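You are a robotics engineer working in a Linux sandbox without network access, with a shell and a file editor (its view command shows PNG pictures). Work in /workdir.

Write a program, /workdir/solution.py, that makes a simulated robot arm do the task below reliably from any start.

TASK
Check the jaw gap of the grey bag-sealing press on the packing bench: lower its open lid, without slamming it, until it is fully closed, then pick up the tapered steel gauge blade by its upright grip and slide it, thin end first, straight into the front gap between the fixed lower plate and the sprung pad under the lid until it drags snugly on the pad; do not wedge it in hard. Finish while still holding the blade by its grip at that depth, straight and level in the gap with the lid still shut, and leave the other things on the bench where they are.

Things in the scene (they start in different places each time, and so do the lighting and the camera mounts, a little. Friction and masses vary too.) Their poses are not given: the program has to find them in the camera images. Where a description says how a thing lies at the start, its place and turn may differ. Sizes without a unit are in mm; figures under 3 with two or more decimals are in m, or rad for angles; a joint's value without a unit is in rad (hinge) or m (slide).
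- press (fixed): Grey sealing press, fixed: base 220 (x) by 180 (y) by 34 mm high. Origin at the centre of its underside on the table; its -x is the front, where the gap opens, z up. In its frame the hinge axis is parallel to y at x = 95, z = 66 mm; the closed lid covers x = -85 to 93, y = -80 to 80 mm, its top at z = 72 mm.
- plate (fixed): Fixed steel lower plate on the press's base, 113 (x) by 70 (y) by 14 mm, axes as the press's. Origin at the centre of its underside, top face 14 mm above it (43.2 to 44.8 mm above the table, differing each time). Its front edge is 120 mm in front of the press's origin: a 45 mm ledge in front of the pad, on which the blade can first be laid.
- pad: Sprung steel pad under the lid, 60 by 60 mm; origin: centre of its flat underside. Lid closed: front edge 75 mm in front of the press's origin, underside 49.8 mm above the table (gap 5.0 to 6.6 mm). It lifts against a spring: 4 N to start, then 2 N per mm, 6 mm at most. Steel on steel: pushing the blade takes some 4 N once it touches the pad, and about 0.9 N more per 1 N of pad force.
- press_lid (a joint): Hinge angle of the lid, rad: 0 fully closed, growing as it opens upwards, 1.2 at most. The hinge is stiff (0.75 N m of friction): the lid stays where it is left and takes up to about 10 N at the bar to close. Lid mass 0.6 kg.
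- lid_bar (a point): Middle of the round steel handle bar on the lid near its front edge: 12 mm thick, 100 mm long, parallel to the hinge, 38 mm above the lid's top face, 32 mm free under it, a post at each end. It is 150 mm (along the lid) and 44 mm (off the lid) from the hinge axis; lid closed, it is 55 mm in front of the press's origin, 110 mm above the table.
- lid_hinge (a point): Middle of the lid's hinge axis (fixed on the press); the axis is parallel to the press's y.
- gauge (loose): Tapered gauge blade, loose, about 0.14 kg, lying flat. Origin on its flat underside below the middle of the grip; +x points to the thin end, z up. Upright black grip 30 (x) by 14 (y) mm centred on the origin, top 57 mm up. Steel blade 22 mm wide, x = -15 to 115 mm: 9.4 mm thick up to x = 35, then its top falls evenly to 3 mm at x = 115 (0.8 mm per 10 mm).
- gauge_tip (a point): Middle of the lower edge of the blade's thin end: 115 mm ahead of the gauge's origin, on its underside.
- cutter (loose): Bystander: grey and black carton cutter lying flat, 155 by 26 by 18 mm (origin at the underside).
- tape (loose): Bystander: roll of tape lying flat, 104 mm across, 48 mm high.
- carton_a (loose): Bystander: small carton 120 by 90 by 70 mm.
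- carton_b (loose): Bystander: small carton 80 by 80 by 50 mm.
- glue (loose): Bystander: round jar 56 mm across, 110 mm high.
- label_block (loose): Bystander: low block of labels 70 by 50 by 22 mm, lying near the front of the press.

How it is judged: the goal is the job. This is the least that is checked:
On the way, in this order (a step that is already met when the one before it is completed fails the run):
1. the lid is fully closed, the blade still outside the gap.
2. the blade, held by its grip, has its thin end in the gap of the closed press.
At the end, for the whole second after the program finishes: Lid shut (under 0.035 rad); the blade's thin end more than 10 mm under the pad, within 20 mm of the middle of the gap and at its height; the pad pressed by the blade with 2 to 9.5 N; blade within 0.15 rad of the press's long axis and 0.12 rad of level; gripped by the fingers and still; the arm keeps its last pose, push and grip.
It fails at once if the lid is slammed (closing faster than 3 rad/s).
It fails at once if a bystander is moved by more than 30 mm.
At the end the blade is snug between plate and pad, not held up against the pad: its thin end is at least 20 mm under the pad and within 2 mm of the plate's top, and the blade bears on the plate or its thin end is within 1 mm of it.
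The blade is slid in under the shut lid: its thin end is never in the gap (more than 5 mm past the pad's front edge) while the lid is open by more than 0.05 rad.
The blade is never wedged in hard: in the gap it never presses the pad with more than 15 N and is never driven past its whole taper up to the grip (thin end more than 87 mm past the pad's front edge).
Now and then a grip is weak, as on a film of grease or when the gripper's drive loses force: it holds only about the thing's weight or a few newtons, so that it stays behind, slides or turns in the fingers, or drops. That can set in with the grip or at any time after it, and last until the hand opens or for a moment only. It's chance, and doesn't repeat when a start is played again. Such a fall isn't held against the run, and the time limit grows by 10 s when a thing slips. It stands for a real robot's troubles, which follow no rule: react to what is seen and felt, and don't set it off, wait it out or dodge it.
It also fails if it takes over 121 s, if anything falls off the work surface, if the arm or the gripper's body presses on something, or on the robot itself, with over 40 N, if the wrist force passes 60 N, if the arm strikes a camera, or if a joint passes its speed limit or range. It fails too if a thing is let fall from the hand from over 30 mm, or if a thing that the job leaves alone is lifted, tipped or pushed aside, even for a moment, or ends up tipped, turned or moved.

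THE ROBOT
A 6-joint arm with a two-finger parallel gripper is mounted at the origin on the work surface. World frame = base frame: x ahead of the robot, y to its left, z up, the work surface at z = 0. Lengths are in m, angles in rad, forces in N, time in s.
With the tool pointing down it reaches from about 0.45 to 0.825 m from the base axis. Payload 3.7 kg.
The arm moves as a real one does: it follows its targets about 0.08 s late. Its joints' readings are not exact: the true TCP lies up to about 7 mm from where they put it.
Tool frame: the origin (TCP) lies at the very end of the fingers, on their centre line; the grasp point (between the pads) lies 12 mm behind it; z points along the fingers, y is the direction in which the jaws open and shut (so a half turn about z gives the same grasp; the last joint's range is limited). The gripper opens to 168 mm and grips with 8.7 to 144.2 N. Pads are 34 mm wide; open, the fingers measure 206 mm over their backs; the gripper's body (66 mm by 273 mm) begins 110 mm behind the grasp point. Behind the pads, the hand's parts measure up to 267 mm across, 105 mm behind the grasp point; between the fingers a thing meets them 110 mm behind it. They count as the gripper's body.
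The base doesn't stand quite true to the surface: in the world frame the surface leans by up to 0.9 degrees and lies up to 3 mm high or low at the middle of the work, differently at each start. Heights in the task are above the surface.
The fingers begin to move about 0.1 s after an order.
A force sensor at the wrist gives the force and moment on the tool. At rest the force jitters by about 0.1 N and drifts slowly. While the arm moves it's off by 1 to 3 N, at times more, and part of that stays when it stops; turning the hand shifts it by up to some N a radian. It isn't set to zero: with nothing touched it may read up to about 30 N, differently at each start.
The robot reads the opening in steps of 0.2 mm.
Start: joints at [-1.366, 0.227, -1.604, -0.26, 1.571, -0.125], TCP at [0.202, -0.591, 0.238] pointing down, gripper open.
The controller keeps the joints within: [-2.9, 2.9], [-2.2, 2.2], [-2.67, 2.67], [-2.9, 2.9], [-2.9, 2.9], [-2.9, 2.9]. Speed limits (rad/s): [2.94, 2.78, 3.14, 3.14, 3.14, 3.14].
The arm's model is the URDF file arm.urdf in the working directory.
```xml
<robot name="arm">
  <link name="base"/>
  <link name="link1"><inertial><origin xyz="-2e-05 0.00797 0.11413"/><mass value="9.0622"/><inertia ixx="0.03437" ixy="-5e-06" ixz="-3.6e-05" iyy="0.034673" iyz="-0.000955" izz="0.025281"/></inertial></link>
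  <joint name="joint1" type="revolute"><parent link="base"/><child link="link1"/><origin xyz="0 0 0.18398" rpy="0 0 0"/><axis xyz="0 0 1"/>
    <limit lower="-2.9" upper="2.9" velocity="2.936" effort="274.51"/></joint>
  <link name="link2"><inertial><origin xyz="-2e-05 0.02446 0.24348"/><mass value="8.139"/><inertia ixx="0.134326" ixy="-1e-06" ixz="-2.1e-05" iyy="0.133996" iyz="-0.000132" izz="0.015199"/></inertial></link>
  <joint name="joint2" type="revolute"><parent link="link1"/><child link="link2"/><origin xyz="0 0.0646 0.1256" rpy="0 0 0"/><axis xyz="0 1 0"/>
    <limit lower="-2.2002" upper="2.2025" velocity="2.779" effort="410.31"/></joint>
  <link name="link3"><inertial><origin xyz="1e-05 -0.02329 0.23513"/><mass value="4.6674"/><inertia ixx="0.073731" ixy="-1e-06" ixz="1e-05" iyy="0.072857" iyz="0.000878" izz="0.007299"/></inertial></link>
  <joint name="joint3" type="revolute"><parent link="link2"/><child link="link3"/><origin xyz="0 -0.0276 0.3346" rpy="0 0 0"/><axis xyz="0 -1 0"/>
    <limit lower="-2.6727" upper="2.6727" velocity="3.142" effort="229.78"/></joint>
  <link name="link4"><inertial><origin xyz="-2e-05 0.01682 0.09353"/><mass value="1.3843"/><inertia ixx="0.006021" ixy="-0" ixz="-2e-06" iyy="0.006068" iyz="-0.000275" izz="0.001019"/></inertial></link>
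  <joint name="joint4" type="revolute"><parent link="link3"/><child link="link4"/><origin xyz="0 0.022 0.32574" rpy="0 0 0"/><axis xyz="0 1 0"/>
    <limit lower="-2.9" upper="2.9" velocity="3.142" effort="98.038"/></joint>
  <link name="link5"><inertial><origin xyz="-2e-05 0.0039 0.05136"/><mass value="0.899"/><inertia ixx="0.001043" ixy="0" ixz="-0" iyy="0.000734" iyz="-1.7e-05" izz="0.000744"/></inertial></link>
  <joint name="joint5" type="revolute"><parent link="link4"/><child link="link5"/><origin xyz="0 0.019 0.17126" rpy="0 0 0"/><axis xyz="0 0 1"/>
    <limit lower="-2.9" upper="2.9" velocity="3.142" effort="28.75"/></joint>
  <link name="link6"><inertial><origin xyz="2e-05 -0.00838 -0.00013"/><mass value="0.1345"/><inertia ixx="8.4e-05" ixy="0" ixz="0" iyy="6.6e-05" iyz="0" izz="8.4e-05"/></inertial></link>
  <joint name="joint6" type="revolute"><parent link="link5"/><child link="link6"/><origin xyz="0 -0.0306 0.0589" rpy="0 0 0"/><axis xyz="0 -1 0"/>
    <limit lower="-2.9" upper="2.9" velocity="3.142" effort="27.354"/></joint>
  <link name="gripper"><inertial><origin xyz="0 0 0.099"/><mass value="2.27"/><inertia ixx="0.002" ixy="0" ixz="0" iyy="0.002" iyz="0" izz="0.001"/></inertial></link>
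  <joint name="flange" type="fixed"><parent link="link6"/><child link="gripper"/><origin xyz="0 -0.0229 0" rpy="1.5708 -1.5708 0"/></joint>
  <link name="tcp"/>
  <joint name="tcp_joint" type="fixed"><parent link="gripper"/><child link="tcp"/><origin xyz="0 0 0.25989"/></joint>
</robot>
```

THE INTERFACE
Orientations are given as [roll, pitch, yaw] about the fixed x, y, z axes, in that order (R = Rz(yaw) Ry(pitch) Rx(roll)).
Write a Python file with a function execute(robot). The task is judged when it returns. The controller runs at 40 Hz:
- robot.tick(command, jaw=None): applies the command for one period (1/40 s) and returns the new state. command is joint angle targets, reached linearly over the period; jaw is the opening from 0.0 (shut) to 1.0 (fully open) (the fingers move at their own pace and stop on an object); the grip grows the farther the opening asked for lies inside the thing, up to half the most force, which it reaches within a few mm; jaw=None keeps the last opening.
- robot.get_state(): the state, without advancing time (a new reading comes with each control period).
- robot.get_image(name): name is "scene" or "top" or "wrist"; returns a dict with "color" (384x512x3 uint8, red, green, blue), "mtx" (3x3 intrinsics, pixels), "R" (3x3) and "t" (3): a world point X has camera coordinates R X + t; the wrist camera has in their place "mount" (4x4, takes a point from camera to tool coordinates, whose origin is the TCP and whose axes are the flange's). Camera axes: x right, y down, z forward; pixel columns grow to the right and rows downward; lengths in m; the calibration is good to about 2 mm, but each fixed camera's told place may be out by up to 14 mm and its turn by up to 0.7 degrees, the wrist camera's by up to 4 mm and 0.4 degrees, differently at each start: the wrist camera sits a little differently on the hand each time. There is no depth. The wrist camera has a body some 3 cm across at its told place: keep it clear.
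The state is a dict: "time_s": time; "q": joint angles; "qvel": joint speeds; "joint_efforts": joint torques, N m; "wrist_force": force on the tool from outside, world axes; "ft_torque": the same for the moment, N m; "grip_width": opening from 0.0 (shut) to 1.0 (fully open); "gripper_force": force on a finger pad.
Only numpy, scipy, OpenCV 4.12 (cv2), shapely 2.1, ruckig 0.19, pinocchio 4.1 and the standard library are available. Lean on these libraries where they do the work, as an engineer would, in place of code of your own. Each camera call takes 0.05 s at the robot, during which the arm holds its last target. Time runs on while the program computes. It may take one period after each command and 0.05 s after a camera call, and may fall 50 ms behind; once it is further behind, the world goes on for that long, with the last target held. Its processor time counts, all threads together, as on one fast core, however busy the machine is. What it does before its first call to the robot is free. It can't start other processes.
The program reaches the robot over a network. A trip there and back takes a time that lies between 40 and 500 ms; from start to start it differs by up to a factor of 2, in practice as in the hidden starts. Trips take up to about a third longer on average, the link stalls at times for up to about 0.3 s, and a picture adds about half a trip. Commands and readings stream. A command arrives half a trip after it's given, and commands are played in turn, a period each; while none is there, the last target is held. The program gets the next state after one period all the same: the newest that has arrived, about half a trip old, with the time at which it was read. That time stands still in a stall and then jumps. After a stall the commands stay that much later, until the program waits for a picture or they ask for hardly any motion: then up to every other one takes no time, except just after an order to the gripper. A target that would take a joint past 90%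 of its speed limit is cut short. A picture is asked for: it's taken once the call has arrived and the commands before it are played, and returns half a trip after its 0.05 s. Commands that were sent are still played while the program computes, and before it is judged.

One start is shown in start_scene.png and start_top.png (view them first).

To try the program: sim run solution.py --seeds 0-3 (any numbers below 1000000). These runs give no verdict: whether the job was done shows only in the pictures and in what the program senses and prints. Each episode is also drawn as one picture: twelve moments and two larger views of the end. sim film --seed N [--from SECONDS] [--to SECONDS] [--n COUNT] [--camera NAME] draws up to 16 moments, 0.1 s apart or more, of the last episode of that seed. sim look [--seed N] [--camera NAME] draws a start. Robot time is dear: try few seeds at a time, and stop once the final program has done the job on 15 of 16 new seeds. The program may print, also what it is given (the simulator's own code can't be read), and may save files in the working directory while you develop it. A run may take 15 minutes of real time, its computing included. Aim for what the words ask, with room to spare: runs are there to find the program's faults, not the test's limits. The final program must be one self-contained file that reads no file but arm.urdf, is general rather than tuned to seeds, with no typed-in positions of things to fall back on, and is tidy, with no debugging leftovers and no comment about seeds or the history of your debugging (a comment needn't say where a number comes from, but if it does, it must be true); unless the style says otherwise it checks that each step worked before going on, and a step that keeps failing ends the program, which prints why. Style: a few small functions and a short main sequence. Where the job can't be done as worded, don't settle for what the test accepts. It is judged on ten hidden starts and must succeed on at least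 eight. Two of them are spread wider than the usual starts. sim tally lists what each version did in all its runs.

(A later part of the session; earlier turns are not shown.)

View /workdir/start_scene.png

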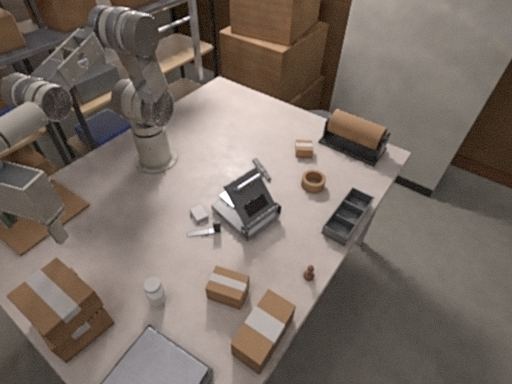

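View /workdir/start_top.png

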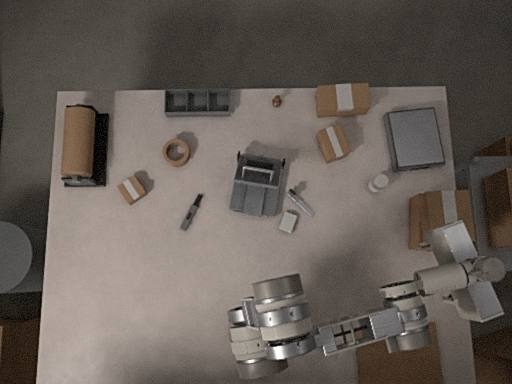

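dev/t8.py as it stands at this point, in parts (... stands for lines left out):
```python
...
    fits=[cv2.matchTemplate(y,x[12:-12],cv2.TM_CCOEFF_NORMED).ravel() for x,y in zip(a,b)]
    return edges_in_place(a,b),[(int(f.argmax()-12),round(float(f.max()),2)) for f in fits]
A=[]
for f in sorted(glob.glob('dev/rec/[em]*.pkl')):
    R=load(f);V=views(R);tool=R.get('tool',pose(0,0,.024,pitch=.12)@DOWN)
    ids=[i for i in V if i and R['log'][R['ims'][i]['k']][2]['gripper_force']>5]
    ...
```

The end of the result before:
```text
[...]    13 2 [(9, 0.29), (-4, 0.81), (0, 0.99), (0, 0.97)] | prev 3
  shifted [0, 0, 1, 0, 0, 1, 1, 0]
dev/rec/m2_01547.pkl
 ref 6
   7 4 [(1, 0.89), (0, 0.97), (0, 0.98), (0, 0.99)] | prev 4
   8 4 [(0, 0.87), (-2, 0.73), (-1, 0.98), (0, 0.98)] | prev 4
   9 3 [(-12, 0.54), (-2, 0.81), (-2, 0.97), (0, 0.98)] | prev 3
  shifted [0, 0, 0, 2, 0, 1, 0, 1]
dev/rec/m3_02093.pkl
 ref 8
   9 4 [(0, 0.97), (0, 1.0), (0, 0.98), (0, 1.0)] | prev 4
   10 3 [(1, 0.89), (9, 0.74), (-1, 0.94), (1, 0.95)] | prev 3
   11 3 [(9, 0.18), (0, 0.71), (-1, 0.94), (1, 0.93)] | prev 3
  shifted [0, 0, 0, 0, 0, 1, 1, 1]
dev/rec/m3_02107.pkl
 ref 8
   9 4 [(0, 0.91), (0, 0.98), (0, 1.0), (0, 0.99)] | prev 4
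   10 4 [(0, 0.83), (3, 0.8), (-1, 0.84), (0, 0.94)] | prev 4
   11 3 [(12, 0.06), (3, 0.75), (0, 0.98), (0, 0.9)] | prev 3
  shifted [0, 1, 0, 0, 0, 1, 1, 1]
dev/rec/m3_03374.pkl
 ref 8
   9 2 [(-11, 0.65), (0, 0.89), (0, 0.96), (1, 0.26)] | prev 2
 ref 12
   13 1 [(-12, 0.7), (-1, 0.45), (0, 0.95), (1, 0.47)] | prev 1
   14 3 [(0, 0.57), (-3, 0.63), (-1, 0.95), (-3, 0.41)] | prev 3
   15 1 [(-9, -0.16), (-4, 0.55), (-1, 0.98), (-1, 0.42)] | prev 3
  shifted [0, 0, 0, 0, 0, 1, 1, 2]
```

```bash
cd /workdir; cat > solution.py <<'E'
"""Shut the lid of the bag-sealing press and check its jaw gap with the tapered gauge.

The press and the gauge are found by fitting their edges to camera pictures; heights, the
blade's pitch and the snug depth are found by touch.  Units are m, rad and N; poses are 4x4.
"""
import cv2
import numpy as np
import pinocchio as pin
from numpy.linalg import inv, norm

MM = 1e-3
DT = 1 / 40


class Failed(Exception):
    """A step did not work; the message says why."""


class Slipped(Exception):
    """The gauge is not, or does not behave as if it were, where the fingers took it."""


# ---------------------------------------------------------------- poses

def pose(x=0.0, y=0.0, z=0.0, yaw=0.0, pitch=0.0, roll=0.0):
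    """One pose, or a stack of them if the arguments are arrays."""
    x, y, z, yaw, pitch, roll = np.broadcast_arrays(x, y, z, yaw, pitch, roll)
    (ca, cb, cc), (sa, sb, sc) = np.cos([yaw, pitch, roll]), np.sin([yaw, pitch, roll])
    T = np.array([[ca * cb, ca * sb * sc - sa * cc, ca * sb * cc + sa * sc, x],
                  [sa * cb, sa * sb * sc + ca * cc, sa * sb * cc - ca * sc, y],
                  [-sb, cb * sc, cb * cc, z],
                  [0 * x, 0 * x, 0 * x, 0 * x + 1]])
    return np.moveaxis(T, (0, 1), (-2, -1))


def apply(T, points):
    return points @ np.swapaxes(T[..., :3, :3], -1, -2) + T[..., None, :3, 3]


def shifted(T, offset):
    return pose(*offset) @ T


def at_height(T, z):
    return shifted(T, (0, 0, z - T[2, 3]))


def apart(A, B):
    return norm((A - B)[:3, 3])


def heading(T):
    return np.arctan2(T[1, 0], T[0, 0])


def wrap(angle):
    return (angle + np.pi) % (2 * np.pi) - np.pi


def grid(xs, ys, zs):
    """All combinations of the coordinates, which are given in mm."""
    return np.array(np.meshgrid(xs, ys, zs)).reshape(3, -1).T * MM


UP = np.array([0.0, 0.0, 1.0])
DOWN = pose(roll=np.pi)


# ---------------------------------------------------------------- shapes (sizes in mm)

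POINTS = 3  # samples on each stretch of edge


class Prism:
    """A convex (x, z) outline, given anticlockwise, drawn out along y."""

    def __init__(self, outline, width, stretch=22):
        a = np.array(outline, float) * MM
        b = np.roll(a, -1, 0)
        normals = np.c_[b[:, 1] - a[:, 1], np.zeros(len(a)), a[:, 0] - b[:, 0]]
        normals /= norm(normals, axis=1, keepdims=True)
        half = width * MM / 2
        self.normals = np.vstack([normals, [0, 1, 0], [0, -1, 0]])
        self.offsets = np.r_[(normals[:, ::2] * a).sum(1), half, half]
        left, right = (np.insert(a, 1, y, axis=1) for y in (half, -half))
        pieces = []
        for p, q in [*zip(left, right), *zip(left, np.roll(left, -1, 0)), *zip(right, np.roll(right, -1, 0))]:
            if norm(q - p) > 13 * MM:
                n = max(1, round(norm(q - p) / (stretch * MM)))
                pieces += [p + np.outer((i + np.linspace(0.17, 0.83, POINTS)) / n, q - p) for i in range(n)]
        self.pieces = np.array(pieces)

    def edges(self, eye):
        """Short stretches of the solid's edges."""
        return self.pieces

    def hides(self, points, eye):
        """Whether the line of sight to each point passes through the solid."""
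        rate = (eye - points) @ self.normals.T + 1e-12
        cross = (self.offsets - 0.2 * MM - points @ self.normals.T) / rate
        return np.where(rate < 0, cross, 0).max(-1).clip(0) < np.where(rate > 0, cross, 1).min(-1)


class Rod(Prism):
    """A cylinder along y: its edges are where the line of sight grazes it."""

    def __init__(self, x, z, radius, width):
        turn = np.arange(8) * np.pi / 4
        super().__init__(np.c_[x + radius * np.cos(turn), z + radius * np.sin(turn)], width)
        self.axis = grid(x, np.linspace(-0.45, 0.45, 6 * POINTS) * width, z)
        self.radius = radius * MM

    def edges(self, eye):
        side = np.cross(eye[0] - self.axis[0], (0, 1, 0))
        side *= self.radius / norm(side)
        return np.r_[self.axis + side, self.axis - side].reshape(-1, POINTS, 3)


def box(x0, x1, z0, z1, width, stretch=22):
    return Prism([(x0, z0), (x1, z0), (x1, z1), (x0, z1)], width, stretch)


# The base and the lid's slab are drawn 1 mm small, for their rounded edges.
BASE, PLATE = box(-109, 109, 1, 33, 178), box(-120, -7, 30, 44, 70)
SLAB, LABEL, BARREL, BAR = box(-179, -2, -5, 5, 158), box(-80, -30, 6, 7, 100), Rod(0, 0, 8, 150), Rod(-150, 44, 6, 100)
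BLADE = Prism([(-15, 0), (115, 0), (115, 3), (35, 9.4), (-15, 9.4)], 22)
GRIP = box(-15, 15, 9.4, 57, 14, stretch=15)
IN_GRIP, ON_BLADE = grid((-11, 11), (-4, 4), (18, 35, 52)), grid((60, 75, 90, 105), 0, 5)
AROUND_GAUGE = np.r_[grid((-35, 30, 60, 85, 110), (-26, 26), 5), grid(-40, 0, 30), grid(130, 0, 5)]


def press_parts(p):
    """p: x, y, z, yaw, lid angle."""
    frame = pose(*p.T[:4])
    hinge = frame @ pose(95 * MM, 0, 66 * MM, pitch=p.T[4])
    return [(BASE, frame), (PLATE, frame)] + [(solid, hinge) for solid in (SLAB, LABEL, BARREL, BAR)]


def gauge_parts(p):
    """p: x, y, z, yaw, pitch, roll."""
    frame = pose(*p.T)
    return [(BLADE, frame), (GRIP, frame)]


def hand_boxes(opening):
    """Corners, in the tool frame, of boxes around the fingers, their rails and the gripper's body."""
    half = opening / MM / 2
    fingers = [grid((-19, 19), (side * (half - 1), side * (half + 18)), (-110, 1)) for side in (1, -1)]
    return fingers + [grid((-10, 22), (-half - 68, half + 68), (-130, -102)),
                      grid((-10, 33), (-140, 140), (-190, -130))]


# ---------------------------------------------------------------- vision

class View:
    """A picture with its camera's pose; `hidden` lists boxes whose outlines are left out."""

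    def __init__(self, image, camera, hidden=()):
        self.camera, self.mtx = camera, image["mtx"]
        color = image["color"].astype(np.float32) + 15
        self.light = np.log(color.mean(2))
        tint = np.log(color[..., 0] / color[..., 2])
        self.tint = cv2.GaussianBlur(tint - np.median(tint), (0, 0), 2)
        self.clear = np.ones_like(self.light)
        for corners in hidden:
            cv2.fillConvexPoly(self.clear, cv2.convexHull(self.project(corners).astype(np.int32)), 0)
        self.smooth = cv2.GaussianBlur(self.light, (0, 0), 1)
        self.dark = np.clip(np.percentile(self.light[self.clear > 0], 70) - self.smooth, 0, 1.3) * self.clear
        self.slopes = {}
        for blur in (1, 2, 3):
            blurred = cv2.GaussianBlur(self.light, (0, 0), 0.8 * blur)
            self.slopes[blur] = [np.gradient(blurred, axis=k) * self.clear * blur for k in (1, 0)]

    def project(self, points):
        uvw = apply(inv(self.camera), points) @ self.mtx.T
        return (uvw[..., :2] / uvw[..., 2:]).astype(np.float32)

    def sample(self, layer, points):
        return cv2.remap(layer, self.project(points), None, cv2.INTER_LINEAR)

    def pixels(self, points, poses):
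        """Columns and rows of the same points at each of many poses."""
        P = (self.mtx @ inv(self.camera)[:3] @ poses).astype(np.float32)
        points = np.insert(points.T, 3, 1, axis=0).astype(np.float32)
        u, v, w = (P[:, k] @ points for k in range(3))
        return u / w, v / w

    def darkness(self, points, poses):
        return cv2.remap(self.dark, *self.pixels(points, poses), cv2.INTER_LINEAR)

    def visible(self, parts):
        """For each part, the stretches of edge that are in the picture and not hidden."""
        eye = self.camera[None, :3, 3]
        found = []
        for solid, T in parts:
            pieces = solid.edges(apply(inv(T), eye))
            points = apply(T, pieces)
            hidden = [other.hides(apply(inv(U), points), apply(inv(U), eye)) for other, U in parts]
            found.append(pieces[(self.sample(self.clear, points) > 0.5).all(1) & ~np.any(hidden, (0, 2))])
        return found

    def evidence(self, solid, pieces, poses, blur):
        """For each pose of a solid, how far its edges (and the grip's black) show beyond chance."""
        total, n = np.zeros(len(poses)), len(pieces)
        if n:
            u, v = self.pixels(pieces.swapaxes(0, 1).reshape(-1, 3), poses)
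            gu, gv = (cv2.remap(slope, u, v, cv2.INTER_LINEAR).reshape(-1, POINTS, n).mean(1)
                      for slope in self.slopes[blur])
            du, dv = u[:, -n:] - u[:, :n], v[:, -n:] - v[:, :n]
            across = np.abs(gu * dv - gv * du) / (np.sqrt(du * du + dv * dv) + 1)
            total += (across / (across + 0.04) - 0.2).sum(1)
        if solid is GRIP:
            total += (self.darkness(IN_GRIP, poses) - self.darkness(AROUND_GAUGE, poses)).sum(1)
        return total


def match(model, views, trials, blur, edges):
    parts = model(trials)
    return sum(view.evidence(solid, pieces, poses, blur)
               for view, seen in zip(views, edges) for pieces, (solid, poses) in zip(seen, parts))


def refine(model, views, p, spread):
    """Cross-entropy search near p.  Returns the best parameters and their evidence per edge."""
    random = np.random.default_rng(0)
    for stage, blur in enumerate((2, 1, 1)):
        edges = [view.visible(model(p)) for view in views]
        cov = np.diag(np.square(spread)) / 4 ** stage
        for _ in range(7):
            trials = random.multivariate_normal(p, cov, 160)
            best = trials[np.argsort(-match(model, views, trials, blur, edges))[:20]]
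            cov = 0.25 * cov + 0.75 * (best - p).T @ (best - p) / len(best)
            p = best.mean(0)
    count = sum(len(pieces) for seen in edges for pieces in seen)
    return p, match(model, views, p[None], 1, edges)[0] / (count + 10)


def search(model, views, guesses, reach, step, spread, blur, keep):
    """Slide each guess over an x, y grid, then refine the best few."""
    line = np.arange(-reach, reach + step / 2, step)
    shifts = np.zeros((len(line) ** 2, len(spread)))
    shifts[:, :2] = np.dstack(np.meshgrid(line, line)).reshape(-1, 2)
    ranked = []
    for guess in np.array(guesses, float):
        scores = match(model, views, guess + shifts, blur, [view.visible(model(guess)) for view in views])
        ranked.append((scores.max(), guess + shifts[scores.argmax()]))
    ranked.sort(key=lambda entry: -entry[0])
    return max((refine(model, views, p, spread) for _, p in ranked[:keep]), key=lambda fit: fit[1])


def level_plane(height):
    """x, y and the points of a 4 mm grid over the bench."""
    x, y = np.meshgrid(np.arange(0.1, 1.0, 4 * MM), np.arange(-0.7, 0.7, 4 * MM), indexing="ij")
    return x, y, np.dstack([x, y, 0 * x + height])


def spot_press(view):
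    """Rough parameters of the press: its edges, fitted around the darkest patch of its size."""
    x, y, points = level_plane(0.06)
    light = view.sample(view.light, points)
    bench = cv2.morphologyEx(cv2.GaussianBlur(light, (0, 0), 2), cv2.MORPH_CLOSE, np.ones((85, 85), np.uint8))
    patch = cv2.blur(np.minimum(bench - light, 1.0), (42, 48))
    patch[(x < 0.42) | (np.abs(y) > 0.42) | (np.hypot(x, y) > 0.8)] = 0
    guesses = [(x.flat[patch.argmax()], y.flat[patch.argmax()], 0, yaw, lid)
               for yaw in np.arange(-0.84, 0.85, 0.12) for lid in (0.5, 0.7, 0.9, 1.1)]
    return search(press_parts, [view], guesses, 0.12, 10 * MM, [5 * MM, 5 * MM, 0, 0.05, 0.08], blur=2, keep=4)[0]


def spot_grips(view, press):
    """Places of the darkest small, colourless things within reach and off the press."""
    x, y, points = level_plane(0.035)
    light = cv2.GaussianBlur(view.sample(view.light, points), (0, 0), 1.2)
    score = cv2.morphologyEx(light, cv2.MORPH_BLACKHAT, np.ones((15, 15), np.uint8))
    score += 0.5 * view.sample(view.dark, points)
    on_press = (np.abs(apply(inv(press), points))[..., :2] < (0.125, 0.105)).all(2)
    score[on_press | (view.sample(view.tint, points) > 0.15) | (view.sample(view.clear, points) < 1)] = 0
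    score[(x < 0.2) | (np.hypot(x, y) < 0.33) | (np.hypot(x, y) > 0.78)] = 0
    for _ in range(4):
        spot = np.array([x.flat[score.argmax()], y.flat[score.argmax()]])
        score[np.hypot(x - spot[0], y - spot[1]) < 0.04] = 0
        yield spot


def search_gauge(views, place, rolls, blur):
    """The best pose of the gauge near a place on its support, and how well it matches."""
    guesses = [(*place[:2], place[2] + 11 * MM * abs(np.sin(roll)), yaw, 0, roll)
               for yaw in np.arange(0, 2 * np.pi, 0.08) for roll in rolls]
    reach = 45 * MM if any(rolls) else 27 * MM
    p, quality = search(gauge_parts, views, guesses, reach, 3 * MM, [2 * MM, 2 * MM, 0, 0.03, 0, 0], blur, keep=3)
    return pose(*p), quality


def likely_gauges(views, press, rolls):
    """Poses at which the gauge may lie, the best match first."""
    spots, likely = [], []
    for view in views:
        spots += [spot for spot in spot_grips(view, press) if all(norm(spot - other) > 25 * MM for other in spots)]
    fits = [search_gauge(views, (*spot, press[2, 3]), rolls, blur=1) for spot in spots]
    for gauge, _ in sorted(fits, key=lambda fit: -fit[1]):
        if all(apart(gauge, other) > 20 * MM for other in likely):
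            likely.append(gauge)
    return likely[:4]


def grip_contrast(views, gauge):
    """How much darker the grip is, foot to top and in every view, than the bench and the blade."""
    grip, blade, around = (np.array([view.darkness(points, gauge[None])[0] for view in views])
                           for points in (IN_GRIP, ON_BLADE, AROUND_GAUGE))
    to_bench = np.min(np.percentile(grip, 25, axis=1) - np.median(around, 1))
    to_blade = np.mean(np.median(grip, 1) - np.median(blade, 1))
    return min(to_bench, 0.6) + min(to_blade, 0.5)


def grip_backs(view, gauge, least):
    """Places along a held gauge where the black top of its grip may end, seen between the fingers."""
    x = np.arange(-4, -27, -0.1)
    light = view.sample(view.smooth, apply(gauge, grid(x, np.linspace(-2, 2, 5), 57)).reshape(5, -1, 3)).mean(0)
    rise = light[16:] - light[:-16]
    peaks = (rise > least) & (rise == cv2.dilate(rise, np.ones((21, 1), np.uint8)).ravel())
    return x[8:-8][peaks] * MM


# ---------------------------------------------------------------- the arm

MODEL = pin.buildModelFromUrdf("arm.urdf")
DATA = MODEL.createData()
TCP = MODEL.getFrameId("tcp")
LIMITS = np.array([2.88, 2.18, 2.65, 2.88, 2.88, 2.88])
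STROKE = 168 * MM


def fk(q):
    pin.framesForwardKinematics(MODEL, DATA, q)
    return DATA.oMf[TCP].homogeneous.copy()


def ik(T, q=None):
    """Joints for a tool pose, near q if given, else with the elbow up; no limits are applied."""
    if q is None:
        bearing = np.arctan2(T[1, 3], T[0, 3])
        q = ik(T, np.array([bearing, 0.2, -1.8, -0.4, np.pi / 2, wrap(bearing - heading(T))]))
        return np.r_[q[:5], wrap(q[5])]
    for _ in range(60):
        error = pin.log6(inv(fk(q)) @ T).vector
        if np.abs(error).max() < 1e-6:
            return q
        J = pin.computeFrameJacobian(MODEL, DATA, q, TCP)
        step = np.linalg.solve(J.T @ J + 1e-6 * np.eye(6), J.T @ error)
        q = q + step * min(1, 0.3 / np.abs(step).max())
    raise Failed(f"the point {T[:3, 3].round(3)} is out of reach")


def reachable(T):
    """Whether the first five joints can serve this pose, with a margin."""
    try:
        q = ik(T)
    except Failed:
        return False
    return np.all(np.abs(q[:5]) < LIMITS[:5] - 0.04) and q[2] < -0.3


def within_wrist(T, limit):
    """The turn about the vertical that brings the last joint within the limit at this pose."""
    q = ik(T)[5]
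    return q - np.clip(q, -limit, limit)


def ease(seconds):
    """Minimum-jerk progress from 0 to 1, one value per control period."""
    u = np.linspace(0, 1, int(seconds / DT) + 2)[1:]
    return u ** 3 * (10 - 15 * u + 6 * u * u)


class Arm:
    """Streams joint targets and keeps the readings."""

    def __init__(self, robot):
        self.robot = robot
        self.history = [robot.get_state()]
        self.q = np.array(self.state["q"])

    state = property(lambda self: self.history[-1])
    time = property(lambda self: self.state["time_s"])
    target = property(lambda self: fk(self.q))
    tool = property(lambda self: fk(self.state["q"]))
    opening = property(lambda self: self.state["grip_width"] * STROKE)

    def force(self, count):
        return np.mean([state["wrist_force"] for state in self.history[-count:]], 0)

    def tick(self, q, opening=None):
        if np.any(np.abs(q) > LIMITS):
            raise Failed(f"the joints {q.round(2)} are out of range")
        self.q = q
        state = self.robot.tick(q, None if opening is None else opening / STROKE)
        if state["time_s"] > self.time:
            self.history.append(state)

    def step(self, T):
        self.tick(ik(T, self.q))

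    def wait(self, seconds):
        end = self.time + seconds
        while self.time < end:
            self.tick(self.q)

    def settle(self):
        """Hold until the readings show the arm at rest on its target, or for 1.5 s."""
        end = self.time + 1.5
        while self.time < end and (np.abs(self.state["q"] - self.q).max() > 0.002
                                   or np.abs(self.state["qvel"]).max() > 0.01):
            self.tick(self.q)

    def swing(self, T, speed=1.3):
        """Move in joint space."""
        start, goal = self.q, ik(T)
        if np.any(np.abs(goal) > LIMITS):
            raise Failed(f"the point {T[:3, 3].round(3)} is out of reach")
        span = (np.abs(goal - start) * [1, 1.2, 1, 1, 1, 0.65]).max()
        for u in ease(0.4 + 1.6 * span / speed):
            self.tick(start + u * (goal - start))

    def line(self, T, speed=0.15):
        """Move the tool along a straight line."""
        start = self.target
        turn = pin.log3(T[:3, :3] @ start[:3, :3].T)
        for u in ease(0.35 + max(apart(T, start), 0.3 * norm(turn)) / speed):
            here = shifted(start, u * (T - start)[:3, 3])
            here[:3, :3] = pin.exp3(u * turn) @ start[:3, :3]
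            self.step(here)

    def creep(self, direction, distance, lead, bearing=None):
        """Advance slowly, yielding the distance gone and the change in force after each period.

        The target never runs more than `lead` ahead of the reported position, which bounds the
        force of a contact however late it is reported.  With `bearing`, the height gives way so
        as to bear on the surface below with that force.
        """
        self.settle()
        self.wait(0.15)
        start, rest = self.target, self.force(6)
        ordered, lift, end = 0.0, 0.0, self.time + 3 + 1.2 * distance / lead
        while self.time < end:
            gone, force = (self.tool - start)[:3, 3] @ direction, self.force(2) - rest
            yield gone, force
            if gone > distance - 0.3 * MM:
                return
            step = np.clip(min(gone + lead, distance) - ordered, 0, 8 * MM * DT)
            ordered += step
            if bearing is not None:
                lift = np.clip(lift + step * (force[2] - bearing) / 80, -3 * MM, 3 * MM)
            self.step(shifted(start, ordered * direction + lift * UP))

    def feel(self, direction, distance, lead, limit):
        """Creep until something pushes back with `limit`.  Returns that force, or None."""
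        for _, force in self.creep(direction, distance, lead):
            if -force @ direction > limit:
                return -force @ direction
        return None

    def jaws(self, opening):
        """Order an opening, and wait until the fingers are there or have stopped on something."""
        self.tick(self.q, opening)
        end = self.time + 3
        while self.time < end and abs(self.opening - opening) > MM:
            if opening < self.opening and self.state["gripper_force"] > 5:
                return self.wait(0.2)
            self.tick(self.q)

    def look(self, hidden=()):
        self.settle()
        image = self.robot.get_image("wrist")
        self.tick(self.q)
        hand = [apply(self.tool, corners) for corners in hand_boxes(self.opening)]
        return View(image, self.tool @ image["mount"], [*hand, *hidden])

    def look_from_top(self):
        image = self.robot.get_image("top")
        return View(image, inv(np.vstack([np.c_[image["R"], image["t"]], (0, 0, 0, 1)])))


# ---------------------------------------------------------------- the press and its lid

def survey(arm, x, y):
    """Two views from high up, from either side of a place."""
    views = []
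    for side in (-0.12, 0.12):
        arm.swing(pose(x - 0.09, y + side, 0.35, pitch=-0.2) @ DOWN)
        views.append(arm.look())
    return views


def find_press(arm):
    """Returns the press's parameters and the views that show it."""
    arm.tick(arm.q, 0.0)
    top = arm.look_from_top()
    rough = spot_press(top)
    arm.line(shifted(arm.target, 0.12 * UP), 0.3)
    views = survey(arm, *rough[:2])
    for reach, turn in ((42 * MM, 0.2), (0.126, 0.8)):
        guesses = [(*rough[:3], rough[3] + yaw, lid)
                   for yaw in np.arange(-turn, turn + 0.01, 0.1) for lid in np.arange(0.24, 1.21, 0.08)]
        spread = [4 * MM, 4 * MM, 3 * MM, 0.03, 0.05]
        p, quality = search(press_parts, views, guesses, reach, 7 * MM, spread, blur=3, keep=4)
        if quality > 0.27:
            seen, _ = search(press_parts, [top], [p], 44 * MM, 4 * MM, [3 * MM, 3 * MM, 0, 0, 0], blur=1, keep=1)
            top.camera = shifted(top.camera, (p - seen)[:3])  # brought into line with the wrist camera
            return p, [top, *views]
    raise Failed("the press was not recognised")


def push_lid(arm, press, angle):
    """Push the bar forwards, then down, with shut fingers.  Returns the bench's height as felt."""
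    def at_bar(angle, behind, above, pitch=0.0):
        x, _, z = apply(pose(95, 0, 66, pitch=angle), np.array([-150, 0, 44]))[0]
        return press @ pose((x + behind) * MM, 0, (z + above) * MM, pitch=pitch) @ DOWN

    half_shut, nearly_shut, lean = 0.45, 0.07, -0.15
    if angle > half_shut:
        arm.swing(at_bar(angle, 42, 60, lean))
        arm.line(at_bar(angle, 42, -10, lean))
        for u in ease(1.2 + 2.5 * (angle - half_shut)):
            arm.step(at_bar(angle + u * (half_shut - angle), 42 - 17 * min(1, 2.5 * u), -10 - 8 * u, lean))
        arm.line(at_bar(half_shut, 32, 30, lean))
    angle = np.clip(angle, nearly_shut, half_shut)
    arm.line(at_bar(angle, 2, 28))
    for u in ease(2.2):
        arm.step(at_bar(angle + u * (nearly_shut - angle), 2 - 3 * u, 28 - 22 * min(1, 2 * u)))
    stopped = arm.feel(-UP, 25 * MM, lead=0.9 * MM, limit=8)
    height = arm.tool[2, 3] - 116 * MM
    arm.line(shifted(arm.target, 0.07 * UP))
    return height if stopped else None


def close_lid(arm, p):
    """Shut the lid against its stop and see that it is shut.  Returns the pose of the press."""
    for _ in range(3):
        height = push_lid(arm, pose(*p[:4]), p[4])
        arm.swing(pose(*p[:4]) @ pose(-0.1, 0, 0.21, pitch=-0.1) @ DOWN)
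        guesses = [(*p[:4], lid) for lid in np.arange(0, max(p[4], 0) + 0.1, 0.06)]
        spread = [2 * MM, 2 * MM, 2 * MM, 0.01, 0.02]
        p, _ = search(press_parts, [arm.look()], guesses, 9 * MM, 3 * MM, spread, blur=2, keep=2)
        if height is not None and abs(height - p[2]) < 12 * MM and p[4] < 0.08:
            return pose(*p[:2], height, p[3])
    raise Failed("the lid does not shut")


# ---------------------------------------------------------------- finding and taking the gauge

PAD_EDGE, PLATE_EDGE, PLATE_TOP, LENGTH = -75 * MM, -120 * MM, 44 * MM, 115 * MM
LEDGE = -91 * MM  # where the thin end is first laid: on the plate, clear of the lid's front
JAWS_OPEN = 44 * MM
UPRIGHT, ANY_WAY = (0,), (0, 1.48, -1.48)  # the gauge's roll: on its underside, or on either side too


def at_tip(press, x, z, pitch=0.0):
    """Pose of the gauge, along the press, with its thin end at (x, z)."""
    return press @ pose(x, 0, z, pitch=pitch) @ pose(-LENGTH)


def look_from_both_sides(arm, gauge, press):
    """Two close views, with the hand turned about as it will be for the grasp."""
    above = pose(*gauge[:2, 3], press[2, 3] + 0.23, heading(gauge))
    above = above @ pose(yaw=within_wrist(above @ DOWN, 2.5))
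    spots, views = [], []
    for side in (-1, 1):
        spots += [*filter(reachable, (above @ pose(-0.05, side * far) @ DOWN for far in (0.2, 0.14, 0.08, 0)))][:1]
    for spot in sorted(spots, key=lambda T: apart(T, arm.target)):
        arm.swing(spot @ pose(yaw=-within_wrist(spot, 2.85)))
        views.append(arm.look(hidden=[apply(press, grid((-87, 95), (-82, 82), (60, 72)))]))
    return views


def find_gauge(arm, guesses, press, rolls):
    """Look closely at the guesses in turn.  Returns the gauge's pose, or None if none is like it."""
    best, best_score = None, 0.95
    for guess in guesses:
        views = look_from_both_sides(arm, guess, press)
        if len(views) == 2:
            gauge, quality = search_gauge(views, guess[:3, 3] - 11 * MM * abs(guess[2, 1]) * UP, rolls, blur=2)
            score = quality + grip_contrast(views, gauge)
            if quality > 0.35 and score > best_score:
                best, best_score = gauge, score
        if best_score > 1.15:
            break
    return best


class Grasp:
    """The gauge in the fingers: `tool` is the tool's pose in the gauge's frame."""

    def __init__(self, arm, tool):
        self.arm, self.tool, self.back = arm, tool, None

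    gauge = property(lambda self: self.arm.tool @ inv(self.tool))

    def move(self, gauge, speed):
        self.arm.line(gauge @ self.tool, speed)

    def point(self, press, x=LENGTH):
        """A point of the blade's underside, by default the thin end, in the press's frame."""
        return inv(press) @ self.gauge @ (x, 0, 0, 1)

    def depth(self, press):
        return self.point(press)[0] - PAD_EDGE

    def check(self, must_see=True):
        """Raise Slipped unless the fingers are on the grip and its back is where it was first seen."""
        view = self.arm.look()
        if not 12.5 * MM < self.arm.opening < 15.5 * MM:
            raise Slipped("the fingers are not flat on the grip")
        first = self.back is None
        expected, tolerance = (-15 * MM, 8 * MM) if first else (self.back, 1 * MM)
        backs = grip_backs(view, self.gauge, 0.2 if first else 0.11)
        backs = backs[np.abs(backs - expected) < tolerance]
        if len(backs):
            self.back = backs[np.abs(backs - expected).argmin()]
        elif must_see or not first:
            raise Slipped("the gauge has moved in the fingers")


def plan_grasp(gauge, press):
    """The tool's pose on the gauge, leaning as needed to reach both the gauge and the gap."""
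    for lean in (0.1, 0.17, 0.03, 0.24, -0.04, 0.31):
        tool = pose((-1 - 33 * lean) * MM, 0, 24 * MM, pitch=lean) @ DOWN
        if reachable(gauge @ tool) and reachable(at_tip(press, LEDGE, PLATE_TOP - 8 * MM, -0.05) @ tool):
            return tool
    raise Failed("no grasp reaches both the gauge and the gap")


def take(arm, gauge, press):
    """Close the fingers on the grip.  Where the wrist cannot quite match its turn, they turn it."""
    grasp = Grasp(arm, plan_grasp(gauge, press))
    turn = within_wrist(gauge @ grasp.tool, 2.84)
    gauge = gauge @ pose(yaw=turn)
    arm.tick(arm.q, JAWS_OPEN)
    arm.swing(at_height(gauge @ grasp.tool, 0.17))
    grasp.move(shifted(gauge, 10 * MM * UP), 0.13)
    grasp.move(gauge, 0.05)
    arm.jaws(0.0)
    if turn and arm.opening > 15.5 * MM:  # held by two corners: turn it with the hand instead
        grasp.move(gauge @ pose(z=2 * MM, yaw=turn), 0.08)
        arm.jaws(JAWS_OPEN)
        grasp.move(gauge, 0.08)
        arm.jaws(0.0)
    return grasp


def carry(arm, grasp, press):
    """Bring the gauge from the bench to above the ledge, over everything in between."""
    arm.line(shifted(arm.target, 20 * MM * UP), 0.06)
    grasp.check(must_see=False)
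    arm.line(shifted(arm.target, 0.125 * UP))
    arm.swing(at_tip(press, -0.11, 0.145) @ grasp.tool, 1.1)
    grasp.check()
    grasp.move(at_tip(press, LEDGE, PLATE_TOP + 14 * MM, 0.03), 0.1)


# ---------------------------------------------------------------- the gap

def touch_plate(arm, grasp, press, height, pitch, behind, clearance):
    """Lower the blade on to the ledge.  Returns the height at contact of the point `behind` its end."""
    grasp.move(at_tip(press, LEDGE, height + clearance - behind * pitch, pitch), 0.03)
    force = arm.feel(-UP, 2 * clearance, lead=np.clip(clearance / 4, 0.7 * MM, 1.1 * MM), limit=2)
    if force is None:
        raise Slipped("the blade does not bear on the plate")
    give = 0.1 * MM * (1 - behind / LENGTH) ** 2  # of the blade in the fingers, per N
    return grasp.point(press, LENGTH - behind)[2] + give * force


def lay_on_ledge(arm, grasp, press):
    """Lay the blade flat on the ledge.

    Nose down, the thin end meets the plate; nose up, the plate's front edge meets the blade.
    The two heights give the pitch that lies flat, and a third touch checks the first.
    """
    level, rock, overlap = 0.0, 0.03, LEDGE - PLATE_EDGE
    tip = touch_plate(arm, grasp, press, PLATE_TOP, rock, 0, 10 * MM)
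    for _ in range(3):
        edge = touch_plate(arm, grasp, press, tip, level - rock, overlap, 2.5 * MM)
        before, tip = tip, touch_plate(arm, grasp, press, tip, level + rock, 0, 2.5 * MM)
        if abs(tip - before) < 0.25 * MM:
            flat = (edge - tip) / overlap
            if abs(flat - level) < 0.85 * rock:
                for above in (0.8 * MM, 0.4 * MM):
                    grasp.move(at_tip(press, LEDGE, tip + above, flat + 0.003), 0.015)
                return
            tip, level = max(tip, edge), flat
    raise Slipped("the touches on the plate do not agree")


def slide_in(arm, grasp, press):
    """Slide along the plate, bearing lightly on it, until the pad has dragged for some mm."""
    ahead, start = press[:3, 0], grasp.depth(press)
    pushes, free_push, free_depth = [], 0.0, start
    for gone, force in arm.creep(ahead, 66 * MM - start, lead=3 * MM, bearing=2.0):
        if norm(force) > 13:
            raise Slipped("the blade is blocked")
        depth = start + gone
        pushes.append(-force @ ahead - 0.2 * force[2])  # less the friction of the hand's own bearing
        if depth < 12 * MM:
            free_push = np.median(pushes[-40:])
        drag = np.mean(pushes[-5:]) - free_push
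        if depth < 21 * MM or drag < 0.9:
            free_depth = depth
        if depth - free_depth > 5.5 * MM:
            arm.settle()
            arm.wait(0.2)
            grasp.check()
            print(f"snug: the thin end is {grasp.depth(press) / MM:.0f} mm under the pad, drag {drag:.1f} N")
            return
    raise Slipped("no drag of the pad was felt")


# ---------------------------------------------------------------- after a slip

def let_go(arm, opening=JAWS_OPEN):
    arm.jaws(opening)
    arm.line(at_height(arm.target, 0.2))


def put_back(arm, grasp, home):
    """Lay a gauge that may hang nose down back in its place, rolling it down about its thin end."""
    def rolled(pitch):
        pivot = home @ pose(LENGTH, pitch=pitch) @ pose(-LENGTH, 0, 38 * MM, pitch=-pitch)
        return pivot @ pose(z=-38 * MM)

    steep = 0.15
    if apart(grasp.gauge, home) > 0.04:
        steep = 1.1
        arm.line(at_height(arm.target, 0.17))
        arm.swing(shifted(rolled(steep), 0.04 * UP) @ grasp.tool @ pose(yaw=-within_wrist(rolled(steep) @ grasp.tool, 2.84)), 1.0)
    arm.tick(arm.q, arm.opening - 0.2 * MM)  # a light grip, in which the gauge can turn
    for u in np.r_[0, ease(0.8 + 2 * steep)]:
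        T = rolled(steep * (1 - u)) @ grasp.tool
        T = T @ pose(yaw=-within_wrist(T, 2.85))
        arm.step(T) if u else arm.line(T, 0.05)
    let_go(arm)


def leave_in_gap(arm, grasp, press):
    """Leave the gauge far enough under the pad that it stays there.  Returns its pose, or None."""
    if grasp.depth(press) < 20 * MM:
        grasp.move(at_tip(press, grasp.point(press)[0], PLATE_TOP + 3 * MM), 0.03)
        arm.feel(press[:3, 0], 24 * MM - grasp.depth(press), lead=3 * MM, limit=4)
    if grasp.depth(press) < 10 * MM:
        grasp.move(at_tip(press, -0.1, PLATE_TOP + 6 * MM), 0.05)
        return None
    gauge = at_tip(press, PAD_EDGE + min(grasp.depth(press), 40 * MM), PLATE_TOP)
    let_go(arm)
    return gauge


def free_hand(arm, grasp, home, press):
    """Set the gauge down and clear the hand.  Returns where the gauge should be, or None if it fell."""
    at_press = apart(grasp.gauge, at_tip(press, PAD_EDGE, PLATE_TOP)) < 0.075
    if arm.opening < 10 * MM:
        at_home = apart(grasp.gauge, home) < 0.04
        arm.line(at_height(arm.target, 0.22))
        return home if at_home else None
    gauge = leave_in_gap(arm, grasp, press) if at_press else None
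    if gauge is None:
        put_back(arm, grasp, home)
        return home
    return gauge


def stand_up(arm, gauge):
    """Roll a gauge that lies on its side about its lower edge, until it settles on its underside."""
    side, turn = np.sign(gauge[2, 1]), 0.95
    edge = pose(*gauge[:2, 3], gauge[2, 3] - 11 * MM, heading(gauge))
    tools = [pose(0, -side * 36 * MM, (17 * np.sin(lean) + 8) * MM, roll=side * lean) @ pose(yaw=yaw) @ DOWN
             for lean in (0.45, 0.2, 0.7, 0.0, 0.9) for yaw in (np.pi / 2, -np.pi / 2)]
    for tool in tools:
        ends = [edge @ pose(z=-8 * MM, roll=-side * angle) @ tool for angle in (0, turn)]
        if all(reachable(T) and not within_wrist(T, 2.7) for T in ends):
            break
    else:
        raise Failed("the gauge lies on its side, out of reach")
    arm.tick(arm.q, 56 * MM)
    arm.swing(at_height(edge @ tool, 0.18))
    arm.line(edge @ tool, 0.12)
    arm.feel(-UP, 14 * MM, lead=1 * MM, limit=3)
    arm.line(shifted(arm.tool, 1.5 * MM * UP))
    arm.jaws(0.0)
    tool = inv(edge) @ arm.target
    for u in ease(2.0):
        arm.step(edge @ pose(z=min(1, 4 * u) * 7 * MM, roll=-side * turn * u) @ tool)
    let_go(arm, 70 * MM)
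    return edge @ pose(0, side * 11 * MM)


def find_again(arm, guess, home, press):
    """The gauge, upright, after a slip: where it was set down, or else along the way it was carried."""
    gauge = None if guess is None else find_gauge(arm, [guess], press, UPRIGHT)
    if gauge is None:
        arm.tick(arm.q, 0.0)
        views = survey(arm, *(home + at_tip(press, LEDGE, 0))[:2, 3] / 2)
        gauge = find_gauge(arm, likely_gauges(views, press, ANY_WAY), press, ANY_WAY)
    if gauge is not None and gauge[2, 2] < 0.5:
        gauge = find_gauge(arm, [stand_up(arm, gauge)], press, UPRIGHT)
    return gauge


# ---------------------------------------------------------------- the job

def check_gap(arm):
    p, views = find_press(arm)
    press = close_lid(arm, p)
    gauge = find_gauge(arm, likely_gauges(views, press, UPRIGHT), press, UPRIGHT)
    for _ in range(4):
        if gauge is None:
            raise Failed("the gauge was not found")
        grasp = take(arm, gauge, press)
        on_bench = gauge[2, 3] < press[2, 3] + PLATE_TOP / 2
        if on_bench:
            home = arm.target @ inv(grasp.tool)
        try:
            grasp.check(must_see=False)
            if on_bench:
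                carry(arm, grasp, press)
            else:
                arm.line(shifted(arm.target, press[:3, 0] * (LEDGE - grasp.point(press)[0])), 0.03)
            lay_on_ledge(arm, grasp, press)
            return slide_in(arm, grasp, press)
        except Slipped as reason:
            print(f"{arm.time:.0f} s: {reason}; taking it again")
            gauge = find_again(arm, free_hand(arm, grasp, home, press), home, press)
    raise Failed("the gauge keeps slipping")


def execute(robot):
    try:
        check_gap(Arm(robot))
    except Failed as reason:
        print(f"stopped: {reason}")
E
cat > dev/hook.py <<'E'

# ---- development recorder and fault injection
import pickle, traceback
REC = dict(log=[], ims=[], marks=[], views=[])
ARM = []; FORCE = {}
def mark(s): REC['marks'].append((len(REC['log']), s))
class Proxy:
    def __init__(s, r): s.r = r; s.jaw = 1.0
    def get_state(s): return s.r.get_state()
    def tick(s, q, jaw=None):
        k = len(REC['log'])
        if jaw is not None:
            s.jaw = jaw
            if jaw > .15 and FORCE and k > FORCE['from']: FORCE.clear()
        if FORCE: jaw = FORCE['jaw'] / 168 if FORCE['from'] <= k < FORCE['to'] else s.jaw
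        st = s.r.tick(q, jaw); REC['log'].append((np.array(q), jaw, st)); return st
    def get_image(s, n):
        im = s.r.get_image(n); REC['ims'].append(dict(im, name=n, k=len(REC['log']))); return im
_Vi = View.__init__
def _vi(s, image, camera, hidden=()):
    _Vi(s, image, camera, hidden); REC['views'].append((len(REC['ims']) - 1, camera, hidden))
View.__init__ = _vi
def now(): return round(REC['log'][-1][2]['time_s'], 1)
def spy(name, show=None, before=None):
    f = globals()[name]
    def g(*a, **k):
        mark(name)
        if before: before(*a)
        r = f(*a, **k)
        if show: print(' ', now(), name, show(r, *a))
        return r
    globals()[name] = g
def inject(where):
    def f(*a):
        if INJECT and INJECT[0] == where and not REC.get('injected'):
            REC['injected'] = 1; k = len(REC['log']) + int(INJECT[1] * 40); FORCE.update({'from': k, 'to': k + int(INJECT[2] * 40), 'jaw': INJECT[3]})
    return f
def _press(r, *a): REC['press'] = r; return r[:3, 3]
def _take(r, *a): REC['tool'] = r.tool; return 'lean', round(np.arcsin(-r.tool[2, 0]), 2), 'q6', round(r.arm.q[5], 2), round(r.arm.opening * 1e3, 1)
spy('find_press', lambda r, *a: r[0]); spy('close_lid', _press); spy('take', _take)
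_sg = search_gauge
def search_gauge(views, place, rolls, blur):
    g, q = _sg(views, place, rolls, blur)
    if blur == 2: print(' ', now(), 'gauge?', g[:3, 3], round(heading(g), 2), round(g[2, 1]), f'q {q:.2f} score {q + grip_contrast(views, g):.2f}')
    return g, q
spy('carry', None, inject('carry')); spy('lay_on_ledge', None, inject('ledge')); spy('slide_in', None, inject('slide'))
spy('touch_plate', lambda r, *a: round(r * 1e3, 2)); spy('grip_backs', lambda r, *a: (r * 1e3).round(1))
for n in ('free_hand', 'put_back', 'leave_in_gap', 'stand_up'): spy(n, lambda r, *a: None if r is None else r[:3, 3])
_slide = slide_in
def slide_in(arm, grasp, press):
    _slide(arm, grasp, press); mark('done')
    if ROCK:
        E = press @ pose(PLATE_EDGE, 0, grasp.point(press)[2]); T = inv(E) @ arm.target
        for a in np.r_[np.linspace(0, .018, 160), np.linspace(.018, -.008, 200)]: arm.step(E @ pose(pitch=a) @ T)
        arm.wait(.5)
_execute = execute
def execute(robot):
    np.set_printoptions(precision=3, suppress=True, linewidth=150)
    try: _execute(Proxy(robot))
    except BaseException: print(traceback.format_exc())
    g = [s['time_s'] for _, _, s in REC['log'] if .076 < s['grip_width'] < .088 and s['gripper_force'] < 60 and s['time_s'] > 10]
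    name = f"dev/rec/{TAG}_{abs(REC['ims'][0]['t'][0] * 1e5):05.0f}.pkl"; print('  low grip', g[:1], g[-1:], len(g), name)
    pickle.dump(REC, open(name, 'wb'))
E
cat > dev/mk.sh <<'E'
#!/bin/bash
cat solution.py dev/hook.py > dev/run.py; echo "TAG='$1'; ROCK=${2:-0}; INJECT=${3:-None}" >> dev/run.py
E
sed -i "s/^for f in 'a_head b_vis c_arm draw'.*/exec(open('solution.py').read());exec(open('dev\/draw.py').read())/; s/b=='slide'\]/b in('slide','slide_in')]/" dev/an.py
cat > dev/t8.py <<'E'
exec(open('dev/an.py').read())
for f in sorted(glob.glob('dev/rec/[em]*.pkl')):
    R=load(f);V=views(R);tool=R.get('tool',pose(0,0,.024,pitch=.12)@DOWN)
    ids=[i for i in V if i and R['log'][R['ims'][i]['k']][2]['gripper_force']>5]
    if ids: print(f,*[(i,(1e3*grip_backs(V[i],fk(R['log'][R['ims'][i]['k']][2]['q'])@inv(tool),.11 if i-1 in ids else .2)).round(1).tolist()) for i in ids])
E
python3 dev/t8.py
```

```text
dev/rec/e2_01335.pkl (8, [-12.2, -22.1]) (9, [-12.9]) (10, [-10.0, -13.0]) (11, [-9.3, -13.0]) (12, [-9.2, -13.0]) (13, [-10.0, -13.0]) (14, [-10.0, -13.0]) (15, [-9.3, -13.0])
dev/rec/e2_04045.pkl (8, [-15.2]) (9, [-7.8, -15.2]) (10, [-6.4, -15.2]) (11, [-4.8, -15.2]) (12, [-15.2]) (13, [-6.8, -15.2]) (14, [-15.2]) (15, [-10.0, -15.2])
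dev/rec/e2_04949.pkl (8, [-10.8]) (9, [-10.8]) (10, [-10.8]) (11, [-11.1]) (12, [-11.4]) (13, [-10.8]) (14, [-10.8]) (15, [-10.8])
dev/rec/m1_02291.pkl (6, [-12.5, -19.4]) (7, [-11.2, -19.4]) (8, [-13.4, -19.4]) (9, [-12.5, -19.5])
dev/rec/m1_04530.pkl (6, [-13.5]) (7, [-10.5]) (10, [-13.4]) (11, [-13.4]) (12, [-8.2, -13.4]) (13, [-8.4, -13.4])
dev/rec/m2_01547.pkl (6, [-10.5]) (7, [-10.5]) (8, [-10.5]) (9, [-10.5])
dev/rec/m3_02093.pkl (8, [-14.5]) (9, [-14.5]) (10, [-5.4, -14.5]) (11, [-9.8, -14.5])
dev/rec/m3_02107.pkl (8, [-16.0]) (9, [-8.4, -16.0]) (10, [-12.2, -16.0]) (11, [-9.2, -16.0])
dev/rec/m3_03374.pkl (8, [-24.7]) (9, [-9.0, -13.7]) (12, [-13.7, -24.7]) (13, [-13.7]) (14, [-14.4]) (15, [-14.4])
```

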